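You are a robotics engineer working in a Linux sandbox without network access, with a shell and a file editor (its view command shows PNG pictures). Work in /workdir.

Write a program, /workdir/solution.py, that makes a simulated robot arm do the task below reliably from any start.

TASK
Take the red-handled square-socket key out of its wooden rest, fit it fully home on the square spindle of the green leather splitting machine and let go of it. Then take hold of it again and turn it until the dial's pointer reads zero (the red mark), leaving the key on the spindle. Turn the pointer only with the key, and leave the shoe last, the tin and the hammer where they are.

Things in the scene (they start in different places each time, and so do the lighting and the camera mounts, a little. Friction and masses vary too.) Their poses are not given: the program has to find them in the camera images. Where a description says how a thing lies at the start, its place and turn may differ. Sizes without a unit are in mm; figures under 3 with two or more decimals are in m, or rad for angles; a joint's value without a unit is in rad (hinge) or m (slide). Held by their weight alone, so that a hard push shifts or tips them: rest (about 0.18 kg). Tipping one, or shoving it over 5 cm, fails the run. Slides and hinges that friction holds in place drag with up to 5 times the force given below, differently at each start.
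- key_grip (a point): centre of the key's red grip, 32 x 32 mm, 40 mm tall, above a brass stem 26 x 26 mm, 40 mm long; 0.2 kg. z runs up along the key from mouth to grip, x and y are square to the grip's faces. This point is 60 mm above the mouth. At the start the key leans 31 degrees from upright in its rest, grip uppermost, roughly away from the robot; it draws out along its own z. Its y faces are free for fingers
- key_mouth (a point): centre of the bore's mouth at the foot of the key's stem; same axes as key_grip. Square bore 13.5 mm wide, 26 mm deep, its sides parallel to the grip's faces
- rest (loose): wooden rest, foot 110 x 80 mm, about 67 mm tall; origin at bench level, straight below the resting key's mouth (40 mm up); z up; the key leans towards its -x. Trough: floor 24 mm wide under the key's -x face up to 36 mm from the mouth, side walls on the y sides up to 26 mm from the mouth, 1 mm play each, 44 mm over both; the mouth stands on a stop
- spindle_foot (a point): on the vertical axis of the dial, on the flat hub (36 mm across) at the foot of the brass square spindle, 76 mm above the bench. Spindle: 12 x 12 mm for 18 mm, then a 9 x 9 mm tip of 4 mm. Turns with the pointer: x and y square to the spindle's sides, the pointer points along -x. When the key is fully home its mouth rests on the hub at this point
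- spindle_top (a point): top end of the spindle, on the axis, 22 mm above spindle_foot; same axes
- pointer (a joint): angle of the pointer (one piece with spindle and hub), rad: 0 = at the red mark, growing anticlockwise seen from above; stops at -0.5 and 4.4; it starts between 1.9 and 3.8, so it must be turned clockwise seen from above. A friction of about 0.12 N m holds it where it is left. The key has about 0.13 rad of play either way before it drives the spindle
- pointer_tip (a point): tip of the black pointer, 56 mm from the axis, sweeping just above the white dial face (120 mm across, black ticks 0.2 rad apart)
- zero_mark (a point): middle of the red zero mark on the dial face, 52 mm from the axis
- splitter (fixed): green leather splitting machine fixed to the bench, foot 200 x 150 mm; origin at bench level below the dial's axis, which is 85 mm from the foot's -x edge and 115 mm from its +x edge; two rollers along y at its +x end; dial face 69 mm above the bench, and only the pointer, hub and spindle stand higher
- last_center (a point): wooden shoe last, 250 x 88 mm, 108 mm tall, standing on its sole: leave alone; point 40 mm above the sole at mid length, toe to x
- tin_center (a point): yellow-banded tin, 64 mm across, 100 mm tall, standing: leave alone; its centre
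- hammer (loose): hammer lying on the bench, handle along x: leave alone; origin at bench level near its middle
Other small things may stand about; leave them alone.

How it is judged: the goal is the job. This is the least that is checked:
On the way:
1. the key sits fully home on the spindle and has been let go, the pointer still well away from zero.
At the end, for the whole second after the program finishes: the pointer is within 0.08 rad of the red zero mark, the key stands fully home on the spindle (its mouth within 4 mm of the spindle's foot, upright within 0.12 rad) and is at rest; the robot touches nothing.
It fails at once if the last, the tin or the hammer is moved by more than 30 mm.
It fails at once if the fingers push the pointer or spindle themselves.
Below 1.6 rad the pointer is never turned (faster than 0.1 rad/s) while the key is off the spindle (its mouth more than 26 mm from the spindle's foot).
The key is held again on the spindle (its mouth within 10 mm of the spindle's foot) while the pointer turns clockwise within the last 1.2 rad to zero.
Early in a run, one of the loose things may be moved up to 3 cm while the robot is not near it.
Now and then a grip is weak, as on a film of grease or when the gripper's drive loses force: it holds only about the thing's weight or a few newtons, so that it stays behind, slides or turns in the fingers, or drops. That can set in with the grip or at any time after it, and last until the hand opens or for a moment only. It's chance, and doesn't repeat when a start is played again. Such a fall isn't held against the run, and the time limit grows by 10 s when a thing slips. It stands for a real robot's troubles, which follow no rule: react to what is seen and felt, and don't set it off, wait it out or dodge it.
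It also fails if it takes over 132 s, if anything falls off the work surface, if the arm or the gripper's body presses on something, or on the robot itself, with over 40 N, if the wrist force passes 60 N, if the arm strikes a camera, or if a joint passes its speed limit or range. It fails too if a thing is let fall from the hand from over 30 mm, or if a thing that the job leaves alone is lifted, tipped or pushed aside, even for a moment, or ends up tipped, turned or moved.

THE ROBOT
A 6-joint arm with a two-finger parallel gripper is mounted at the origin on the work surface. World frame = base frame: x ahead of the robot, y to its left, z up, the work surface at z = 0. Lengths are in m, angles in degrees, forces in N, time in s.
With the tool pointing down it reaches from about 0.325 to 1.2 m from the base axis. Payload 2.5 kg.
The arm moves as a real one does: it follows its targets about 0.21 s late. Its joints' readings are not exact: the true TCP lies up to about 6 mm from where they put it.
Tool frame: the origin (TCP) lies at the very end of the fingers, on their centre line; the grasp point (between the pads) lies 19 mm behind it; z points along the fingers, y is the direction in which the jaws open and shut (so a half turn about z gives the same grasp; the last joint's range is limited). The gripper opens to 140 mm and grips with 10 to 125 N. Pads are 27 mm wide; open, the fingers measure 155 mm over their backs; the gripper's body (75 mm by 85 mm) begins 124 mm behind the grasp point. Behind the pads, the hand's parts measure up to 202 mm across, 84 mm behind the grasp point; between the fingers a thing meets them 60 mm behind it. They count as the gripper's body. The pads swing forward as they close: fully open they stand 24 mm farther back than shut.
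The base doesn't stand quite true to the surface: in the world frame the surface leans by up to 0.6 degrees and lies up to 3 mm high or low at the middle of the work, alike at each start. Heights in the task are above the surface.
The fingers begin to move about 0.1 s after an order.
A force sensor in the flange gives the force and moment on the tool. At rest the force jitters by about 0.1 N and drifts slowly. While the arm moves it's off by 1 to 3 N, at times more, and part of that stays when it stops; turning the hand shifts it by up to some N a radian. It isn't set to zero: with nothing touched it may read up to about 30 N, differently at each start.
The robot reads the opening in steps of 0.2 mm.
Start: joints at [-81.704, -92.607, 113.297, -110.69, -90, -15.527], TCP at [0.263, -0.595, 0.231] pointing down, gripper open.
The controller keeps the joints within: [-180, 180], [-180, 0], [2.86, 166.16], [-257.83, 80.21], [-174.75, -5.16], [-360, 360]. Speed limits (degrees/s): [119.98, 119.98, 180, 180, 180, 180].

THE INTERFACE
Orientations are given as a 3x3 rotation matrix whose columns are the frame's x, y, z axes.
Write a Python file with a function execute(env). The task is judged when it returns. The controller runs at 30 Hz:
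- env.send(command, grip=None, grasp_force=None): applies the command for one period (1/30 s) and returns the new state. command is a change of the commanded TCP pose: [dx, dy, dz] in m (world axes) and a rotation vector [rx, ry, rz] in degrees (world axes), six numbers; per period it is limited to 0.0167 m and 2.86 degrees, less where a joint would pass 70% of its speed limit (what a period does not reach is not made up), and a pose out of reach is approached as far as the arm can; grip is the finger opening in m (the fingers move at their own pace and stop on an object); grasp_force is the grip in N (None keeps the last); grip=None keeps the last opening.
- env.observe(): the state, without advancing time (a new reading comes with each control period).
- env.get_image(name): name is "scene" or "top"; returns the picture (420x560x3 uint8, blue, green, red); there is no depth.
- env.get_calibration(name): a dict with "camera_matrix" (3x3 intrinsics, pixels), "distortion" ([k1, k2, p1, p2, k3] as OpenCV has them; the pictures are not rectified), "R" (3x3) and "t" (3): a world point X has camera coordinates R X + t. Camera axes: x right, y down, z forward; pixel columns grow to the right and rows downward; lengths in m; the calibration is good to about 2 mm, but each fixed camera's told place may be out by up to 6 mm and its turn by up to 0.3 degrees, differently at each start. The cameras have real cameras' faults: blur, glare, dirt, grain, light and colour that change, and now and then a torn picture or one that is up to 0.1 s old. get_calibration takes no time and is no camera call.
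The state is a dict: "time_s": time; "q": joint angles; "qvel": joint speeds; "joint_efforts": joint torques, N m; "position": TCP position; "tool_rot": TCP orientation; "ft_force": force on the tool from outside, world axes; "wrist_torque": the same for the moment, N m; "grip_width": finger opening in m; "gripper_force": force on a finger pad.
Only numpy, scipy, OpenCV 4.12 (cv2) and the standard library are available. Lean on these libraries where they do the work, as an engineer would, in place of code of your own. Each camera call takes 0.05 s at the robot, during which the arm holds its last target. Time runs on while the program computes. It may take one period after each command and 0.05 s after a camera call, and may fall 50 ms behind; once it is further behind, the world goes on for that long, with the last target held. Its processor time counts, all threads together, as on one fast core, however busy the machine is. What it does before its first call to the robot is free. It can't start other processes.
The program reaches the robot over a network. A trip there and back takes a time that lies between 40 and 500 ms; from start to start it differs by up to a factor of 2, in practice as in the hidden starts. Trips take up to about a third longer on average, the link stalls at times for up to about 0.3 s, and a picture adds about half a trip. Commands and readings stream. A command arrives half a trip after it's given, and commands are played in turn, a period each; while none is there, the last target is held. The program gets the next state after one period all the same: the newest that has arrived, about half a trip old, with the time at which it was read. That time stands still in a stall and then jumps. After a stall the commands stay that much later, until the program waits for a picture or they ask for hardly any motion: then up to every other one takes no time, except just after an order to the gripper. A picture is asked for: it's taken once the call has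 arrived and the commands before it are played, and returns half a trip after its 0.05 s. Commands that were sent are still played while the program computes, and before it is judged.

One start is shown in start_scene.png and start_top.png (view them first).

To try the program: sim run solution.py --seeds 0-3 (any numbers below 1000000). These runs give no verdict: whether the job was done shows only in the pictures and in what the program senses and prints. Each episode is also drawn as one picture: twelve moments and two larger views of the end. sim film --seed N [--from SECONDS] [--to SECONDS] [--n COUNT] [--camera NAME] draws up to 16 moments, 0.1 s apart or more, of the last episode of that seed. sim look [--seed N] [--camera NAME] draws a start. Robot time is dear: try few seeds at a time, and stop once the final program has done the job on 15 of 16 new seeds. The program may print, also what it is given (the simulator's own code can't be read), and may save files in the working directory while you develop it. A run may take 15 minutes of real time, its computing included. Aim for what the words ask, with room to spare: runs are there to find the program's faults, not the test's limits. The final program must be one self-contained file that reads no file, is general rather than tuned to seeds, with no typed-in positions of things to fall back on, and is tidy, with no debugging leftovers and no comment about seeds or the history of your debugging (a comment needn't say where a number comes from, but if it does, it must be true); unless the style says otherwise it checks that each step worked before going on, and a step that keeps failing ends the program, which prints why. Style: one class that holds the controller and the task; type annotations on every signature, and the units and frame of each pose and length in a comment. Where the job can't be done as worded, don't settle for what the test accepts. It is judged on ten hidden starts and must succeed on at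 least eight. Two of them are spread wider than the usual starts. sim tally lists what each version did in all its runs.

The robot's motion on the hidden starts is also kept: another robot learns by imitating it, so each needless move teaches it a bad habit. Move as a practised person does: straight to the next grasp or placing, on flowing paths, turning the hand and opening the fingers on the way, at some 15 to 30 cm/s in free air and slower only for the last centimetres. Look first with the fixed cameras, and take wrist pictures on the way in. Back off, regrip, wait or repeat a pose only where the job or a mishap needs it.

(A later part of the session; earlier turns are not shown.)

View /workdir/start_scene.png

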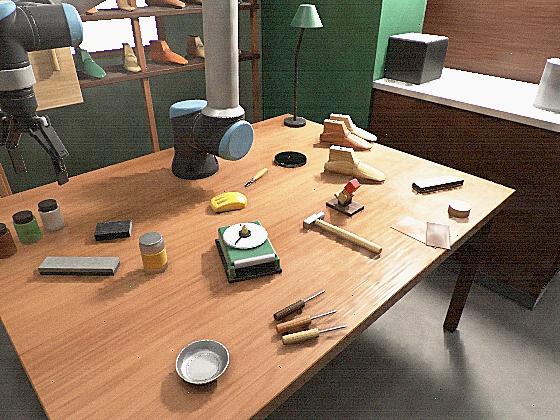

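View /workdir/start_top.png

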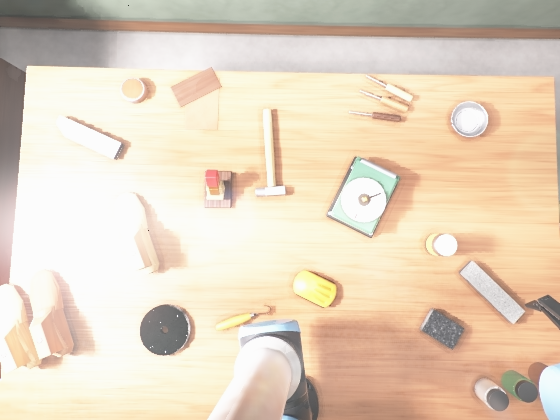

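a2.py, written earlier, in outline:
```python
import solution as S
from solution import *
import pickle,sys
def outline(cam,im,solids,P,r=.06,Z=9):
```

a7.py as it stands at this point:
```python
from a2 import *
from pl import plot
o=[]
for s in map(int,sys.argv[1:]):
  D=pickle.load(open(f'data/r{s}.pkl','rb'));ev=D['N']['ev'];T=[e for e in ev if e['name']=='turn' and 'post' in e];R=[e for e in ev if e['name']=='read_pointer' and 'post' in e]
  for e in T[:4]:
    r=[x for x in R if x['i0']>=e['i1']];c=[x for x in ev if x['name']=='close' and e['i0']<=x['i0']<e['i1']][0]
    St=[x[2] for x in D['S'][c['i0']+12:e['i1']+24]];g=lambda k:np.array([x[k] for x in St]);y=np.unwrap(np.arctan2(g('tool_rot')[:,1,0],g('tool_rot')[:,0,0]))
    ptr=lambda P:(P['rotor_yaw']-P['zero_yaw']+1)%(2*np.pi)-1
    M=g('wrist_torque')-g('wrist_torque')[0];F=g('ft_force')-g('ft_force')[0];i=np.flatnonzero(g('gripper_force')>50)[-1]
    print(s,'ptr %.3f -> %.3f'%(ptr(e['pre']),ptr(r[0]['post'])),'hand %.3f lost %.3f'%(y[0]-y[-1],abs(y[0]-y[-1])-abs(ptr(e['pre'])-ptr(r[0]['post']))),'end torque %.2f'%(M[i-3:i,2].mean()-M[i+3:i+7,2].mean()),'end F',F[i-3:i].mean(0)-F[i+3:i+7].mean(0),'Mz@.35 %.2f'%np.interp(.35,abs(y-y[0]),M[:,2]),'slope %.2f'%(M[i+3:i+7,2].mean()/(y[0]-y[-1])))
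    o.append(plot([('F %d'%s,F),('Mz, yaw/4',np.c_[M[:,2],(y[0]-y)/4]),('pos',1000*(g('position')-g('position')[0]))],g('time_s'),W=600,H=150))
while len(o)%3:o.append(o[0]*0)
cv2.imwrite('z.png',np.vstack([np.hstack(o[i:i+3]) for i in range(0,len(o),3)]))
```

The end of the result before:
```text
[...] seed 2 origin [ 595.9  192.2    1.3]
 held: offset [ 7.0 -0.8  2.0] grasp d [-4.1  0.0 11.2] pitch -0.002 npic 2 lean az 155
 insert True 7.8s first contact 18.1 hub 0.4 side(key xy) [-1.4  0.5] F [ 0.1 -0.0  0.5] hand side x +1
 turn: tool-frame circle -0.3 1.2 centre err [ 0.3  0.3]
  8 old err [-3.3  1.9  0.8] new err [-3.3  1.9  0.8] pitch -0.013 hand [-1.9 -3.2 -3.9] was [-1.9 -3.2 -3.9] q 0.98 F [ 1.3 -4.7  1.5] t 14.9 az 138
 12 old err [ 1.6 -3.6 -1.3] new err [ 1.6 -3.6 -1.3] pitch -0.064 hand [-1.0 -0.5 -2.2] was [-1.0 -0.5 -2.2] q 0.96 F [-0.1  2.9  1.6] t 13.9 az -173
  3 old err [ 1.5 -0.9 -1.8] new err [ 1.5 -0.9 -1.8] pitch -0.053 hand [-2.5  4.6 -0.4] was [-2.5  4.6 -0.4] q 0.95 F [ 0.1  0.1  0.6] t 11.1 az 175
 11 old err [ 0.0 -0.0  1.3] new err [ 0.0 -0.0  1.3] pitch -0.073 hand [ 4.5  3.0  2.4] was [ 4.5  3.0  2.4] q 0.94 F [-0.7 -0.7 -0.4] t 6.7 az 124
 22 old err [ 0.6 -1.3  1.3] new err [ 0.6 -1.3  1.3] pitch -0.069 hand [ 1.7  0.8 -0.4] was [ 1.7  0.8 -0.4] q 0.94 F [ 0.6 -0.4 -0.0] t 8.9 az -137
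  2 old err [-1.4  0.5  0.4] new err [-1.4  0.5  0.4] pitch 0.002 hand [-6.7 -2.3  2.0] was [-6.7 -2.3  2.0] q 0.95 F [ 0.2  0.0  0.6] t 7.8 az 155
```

```bash
cd /workdir; sed -i "s/c=\[x for x in ev if x\['name'\]=='close' and e\['i0'\]<=x\['i0'\]<e\['i1'\]\]\[0\]/c=[x for x in ev if x['name']=='close' and x['i1']<=e['i0']][-1]/; s/i=np.flatnonzero(g('gripper_force')>50)\[-1\]/i=min(len(St)-8,np.flatnonzero(g('gripper_force')>5)[-1])/; s/('pos',/('w gf',np.c_[np.minimum(g('grip_width')*1000,50),g('gripper_force')\/2]),('pos',/; s/H=150/H=120/; s/'hand %.3f lost %.3f'%.*'end torque/'backlash %.3f'%e['post']['backlash'],'end torque/" a7.py; python3 a7.py 8 12 3 11 22 2
```

View /workdir/z.png

```text
8 ptr 2.272 -> 0.020 backlash 0.265 end torque 0.52 end F [ 1.4  3.6 -2.4] Mz@.35 0.54 slope 0.04
12 ptr 2.369 -> 0.023 backlash 0.247 end torque 0.39 end F [-0.5 -2.4 -2.0] Mz@.35 0.44 slope 0.45
3 ptr 3.005 -> 0.002 backlash 0.218 end torque 0.27 end F [ 0.9  0.5 -1.7] Mz@.35 0.27 slope 0.02
11 ptr 2.450 -> -0.042 backlash 0.234 end torque 0.34 end F [ 1.5  0.5 -1.7] Mz@.35 0.39 slope -0.09
22 ptr 2.513 -> 2.511 backlash 0.234 end torque 0.18 end F [-5.5  0.6  0.5] Mz@.35 0.36 slope -0.09
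22 ptr 2.511 -> 0.042 backlash 0.209 end torque 0.48 end F [-0.9 -0.5 -0.5] Mz@.35 0.28 slope -0.18
2 ptr 3.170 -> 0.012 backlash 0.253 end torque 0.49 end F [ 0.3  0.1 -3.3] Mz@.35 0.50 slope 0.04
```

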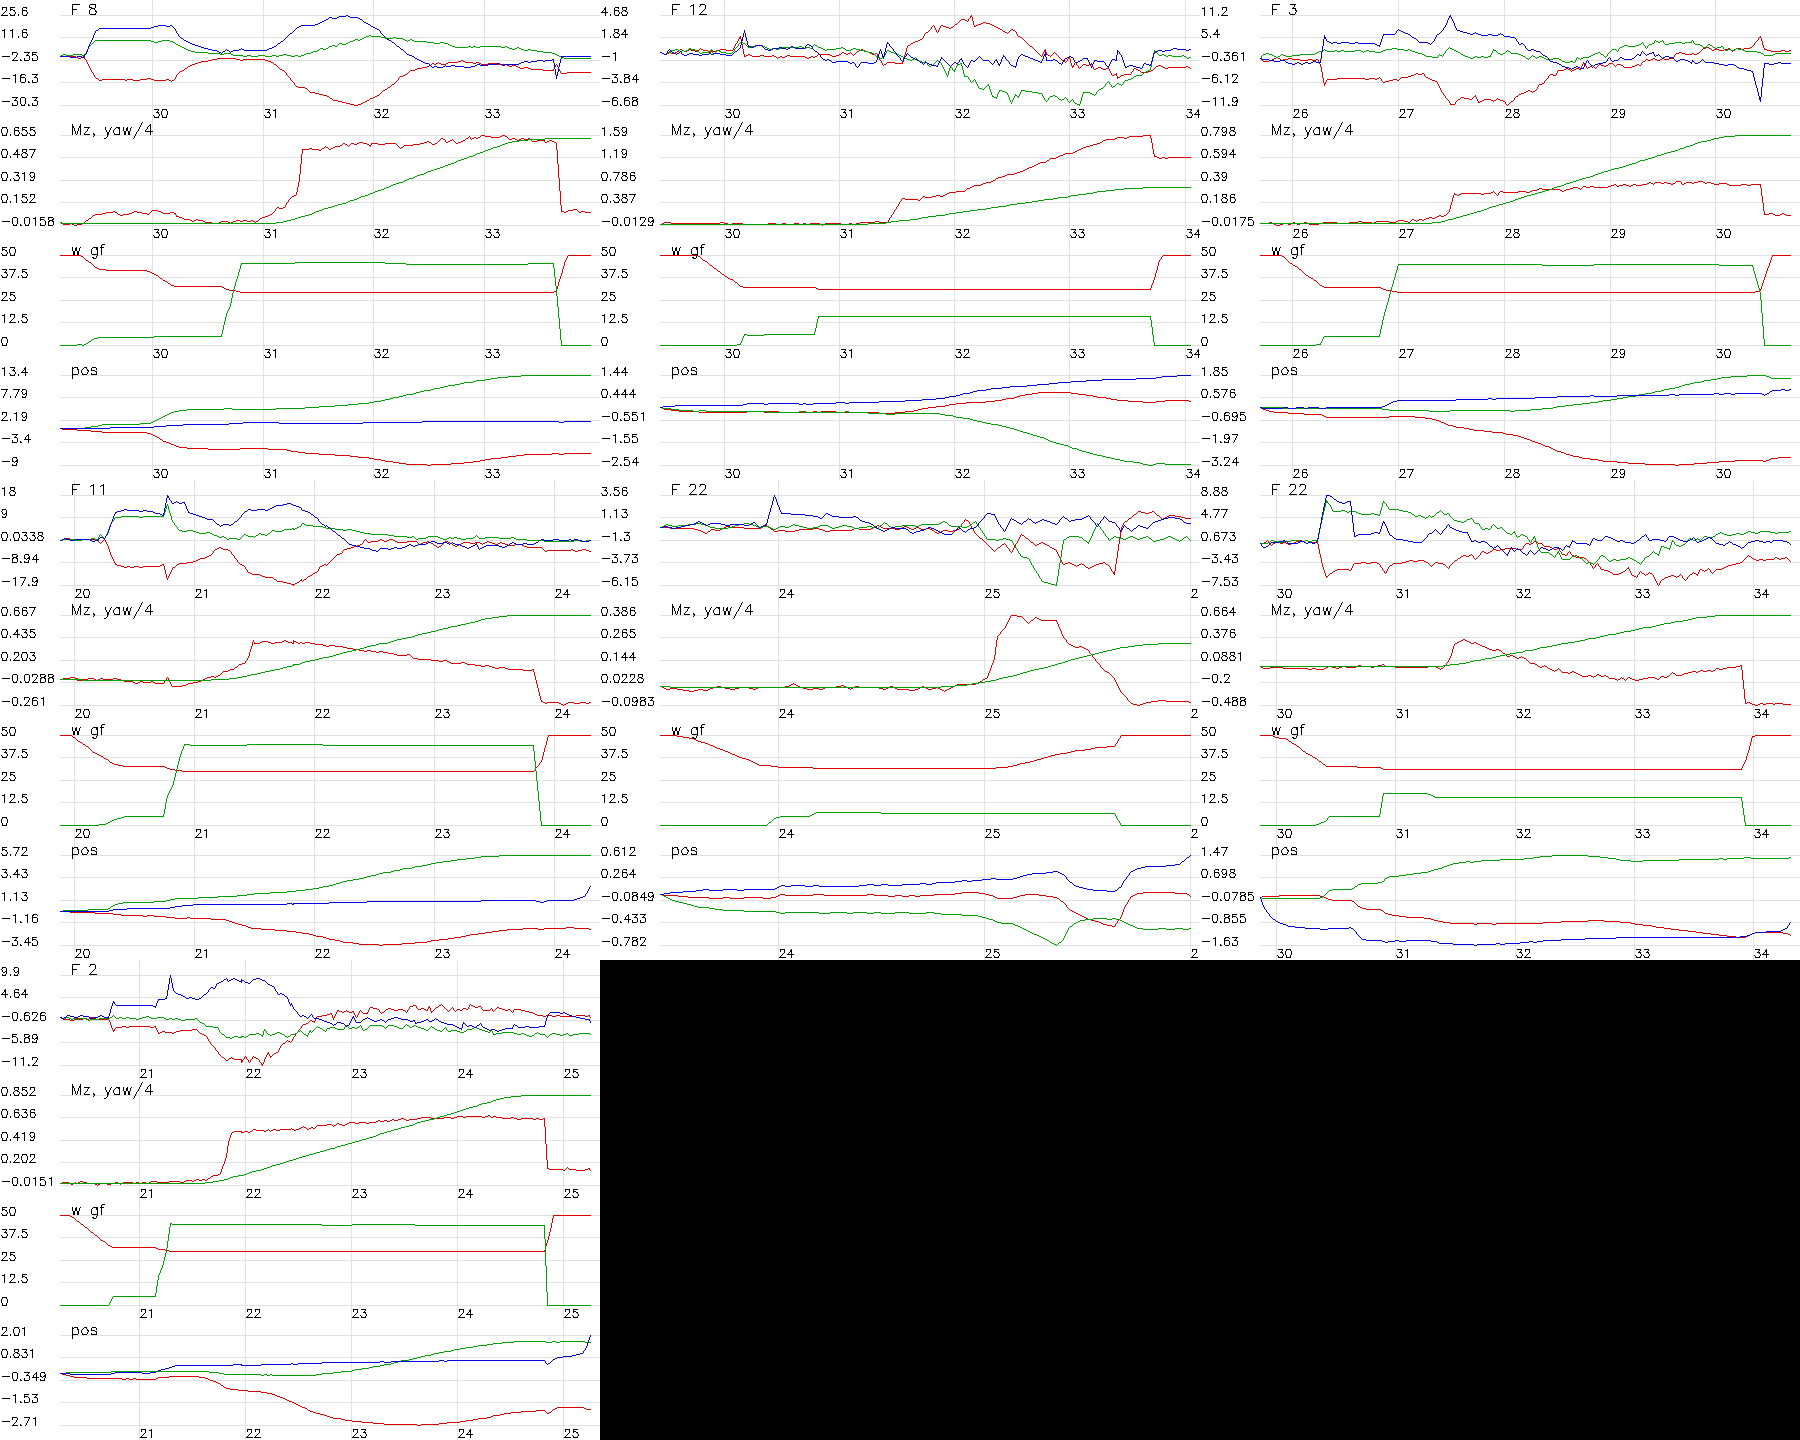

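```bash
cd /workdir; cat > b1.py <<'E'
from a2 import *
import glob
for f in sorted(glob.glob('old/r*')+glob.glob('data/r*')):
  D=pickle.load(open(f,'rb'))
  for e in D['N'].get('ev',[]):
    if e['name']=='close' and 'i1' in e:
      S=D['S'][e['i1']-14:e['i1']+30:2];print(f[:12].ljust(12),e['i1']-e['i0'],'cmd',' '.join('%.0f'%(1000*x[1]) for x in S[:5] if x[1] is not None),'|',' '.join('%3.0f'%x[2]['gripper_force'] for x in S),'| w %.1f %.1f'%(S[4][2]['grip_width']*1000,S[-1][2]['grip_width']*1000))
E
python3 b1.py
```

```text
data/r0.pkl  36 cmd 21 18 15 12 0 |   0   0   0   8  10  10  10  11  11  11  28  28  28  28  27  24  23  91  91  91  91  91 | w 32.5 29.0
data/r0.pkl  53 cmd 0 0 0 0 0 |   9   9   9   9  10  10  10  10  10  10  10  10  44  74  89  89  89  89  89  90  90  91 | w 33.0 29.5
data/r1.pkl  34 cmd 24 21 18 15 0 |   0   1   1   1  10  10  10  10  10  30  58  88  88  88  88  88  88  88  88  88  88  88 | w 31.7 29.5
data/r1.pkl  67 cmd 0 0 0 0 0 |   9   9   9   9   9   9   9   9   9  43  75  89  89  89  89  89  89  89  89  89  89  89 | w 33.5 29.3
data/r11.pkl 35 cmd 22 20 16 13 0 |   0   0   1   9  10  10  11  11  11  44  74  90  90  90  89  89  89  89  89  89  89  89 | w 32.5 29.5
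data/r11.pkl 36 cmd 21 18 15 12 0 |   1   1   4   9   9   9   9   9   9  43  74  89  89  89  89  88  88  88  89  89  89  89 | w 32.5 29.8
data/r12.pkl 37 cmd 20 16 13 11 0 |   0   0   0  11  11  11  11  11  11  11  43  73  88  88  88  88  88  88  88  88  88  88 | w 31.7 29.8
data/r12.pkl 43 cmd 11 8 4 2 0 |   0   0   0  11  11  11  11  11  11  11  11  11  32  32  32  32  32  32  32  32  32  32 | w 31.7 31.0
data/r2.pkl  33 cmd 26 22 20 16 0 |   0   0   0   7  10  10  10  10  31  42  88  88  88  88  88  87  18  92  92  92  92  92 | w 32.2 28.8
data/r2.pkl  36 cmd 21 18 15 12 0 |   0   0   0  10  10  10  10  10  10  32  59  90  89  89  89  89  89  89  90  90  90  90 | w 32.0 29.5
data/r22.pkl 39 cmd 16 13 11 8 0 |   0   0   0  10  10  10  10  10  10  10  10  43  73  88  88  88  88  88  88  88  88  88 | w 32.0 29.5
data/r22.pkl 36 cmd 21 18 15 12 0 |   0   0   0  10  10  10  14  14  14  14  14  13  12  12  12  12  12  12  12  13  12  12 | w 32.0 35.0
data/r22.pkl 37 cmd 20 16 13 11 0 |   0   0   0   5   9   9   9  10  10  10  34  35  35  35  35  35  34  31  30  30  30  30 | w 32.2 31.0
data/r3.pkl  42 cmd 12 9 6 3 0 |   0   0   0  10  10  10  10  10  10  10  10  10  43  73  88  88  88  88  88  88  88  88 | w 32.2 29.5
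data/r3.pkl  39 cmd 16 13 11 8 0 |   0   0   0   9  10  10  10  10  10  10  10  10  31  89  89  89  89  89  89  89  89  90 | w 32.0 29.3
data/r8.pkl  39 cmd 16 13 11 8 0 |   0   0   0  10  10  10  10  10  10  10  10  28  58  72  87  87  87  87  87  87  87  87 | w 32.7 29.8
data/r8.pkl  51 cmd 0 0 0 0 0 |   9   9   9   9   9   9   9   9   9  10  34  60  90  90  90  90  90  90  91  91  91  91 | w 32.5 29.0
old/r0.pkl   36 cmd 21 18 15 12 0 |   0   0   0   8  10  10  10  11  11  11  28  28  28  28  27  24  23  91  91  91  91  91 | w 32.5 29.0
old/r0.pkl   53 cmd 0 0 0 0 0 |   9   9   9   9  10  10  10  10  10  10  10  10  44  74  89  89  89  89  89  90  90  91 | w 33.0 29.5
old/r1.pkl   34 cmd 24 21 18 15 0 |   0   1   1   1  10  10  10  10  10  30  58  88  88  88  88  88  88  88  88  88  88  88 | w 31.7 29.5
old/r1.pkl   67 cmd 0 0 0 0 0 |   9   9   9   9   9   9   9   9   9  43  75  89  89  89  89  89  89  89  89  89  89  89 | w 33.5 29.3
old/r12.pkl  37 cmd 20 16 13 11 0 |   0   1   0  11  11  11  11  11  11  11  43  43  73  88  88  88  88  88  88  88  88  88 | w 31.7 29.8
old/r12.pkl  42 cmd 12 9 6 3 0 |   0   0   1   9   9   9   9   9   9   9   9   9  32  58  90  89  89  89  89  89  89  89 | w 32.0 29.3
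old/r12.pkl  38 cmd 18 15 12 9 0 |   0   0   0  10  10  10  10  10  10  10  43  74  90  90  90  90  90  90  89  89  89  89 | w 32.0 29.3
old/r8.pkl   39 cmd 16 13 11 8 0 |   0   0   1  10  10  10  10  10  10  10  10  10  42  88  87  87  87  87  87  87  87  87 | w 32.7 29.5
old/r8.pkl   41 cmd 13 11 8 4 0 |   0   0   5   9   9   9   9   9   9   9   9   9  31  58  74  73  89  89  89  89  89  89 | w 32.2 29.5
old/r8.pkl   41 cmd 13 11 8 4 0 |   0   0   7  10  10  10  10  10  10  10  10  10  42  72  87  87  87  87  87  87  87  86 | w 34.0 30.3
old/r8.pkl   40 cmd 15 12 9 6 0 |   0   0   0  10  10  10  10  10  10  10  10  10  30  73  88  88  88  88  88  88  88  88 | w 33.0 29.8
old/r8.pkl   38 cmd 18 15 12 9 0 |   0   0   0   9   9   9   9   9   9   9   9  29  43  72  87  87  87  87  87  87  87  86 | w 33.7 30.0
old/r8.pkl   40 cmd 15 12 9 6 0 |   0   0   1  10  10  10  10  10  10  10  10  30  59  89  89  89  89  89  89  89  89  89 | w 32.7 29.5
old/r8.pkl   120 cmd 0 0 0 0 0 |  10  10  10  10  10  10  10  10  10  10  10  10  10  10  10   0   0   0   0   0   0   0 | w 34.5 74.9
```

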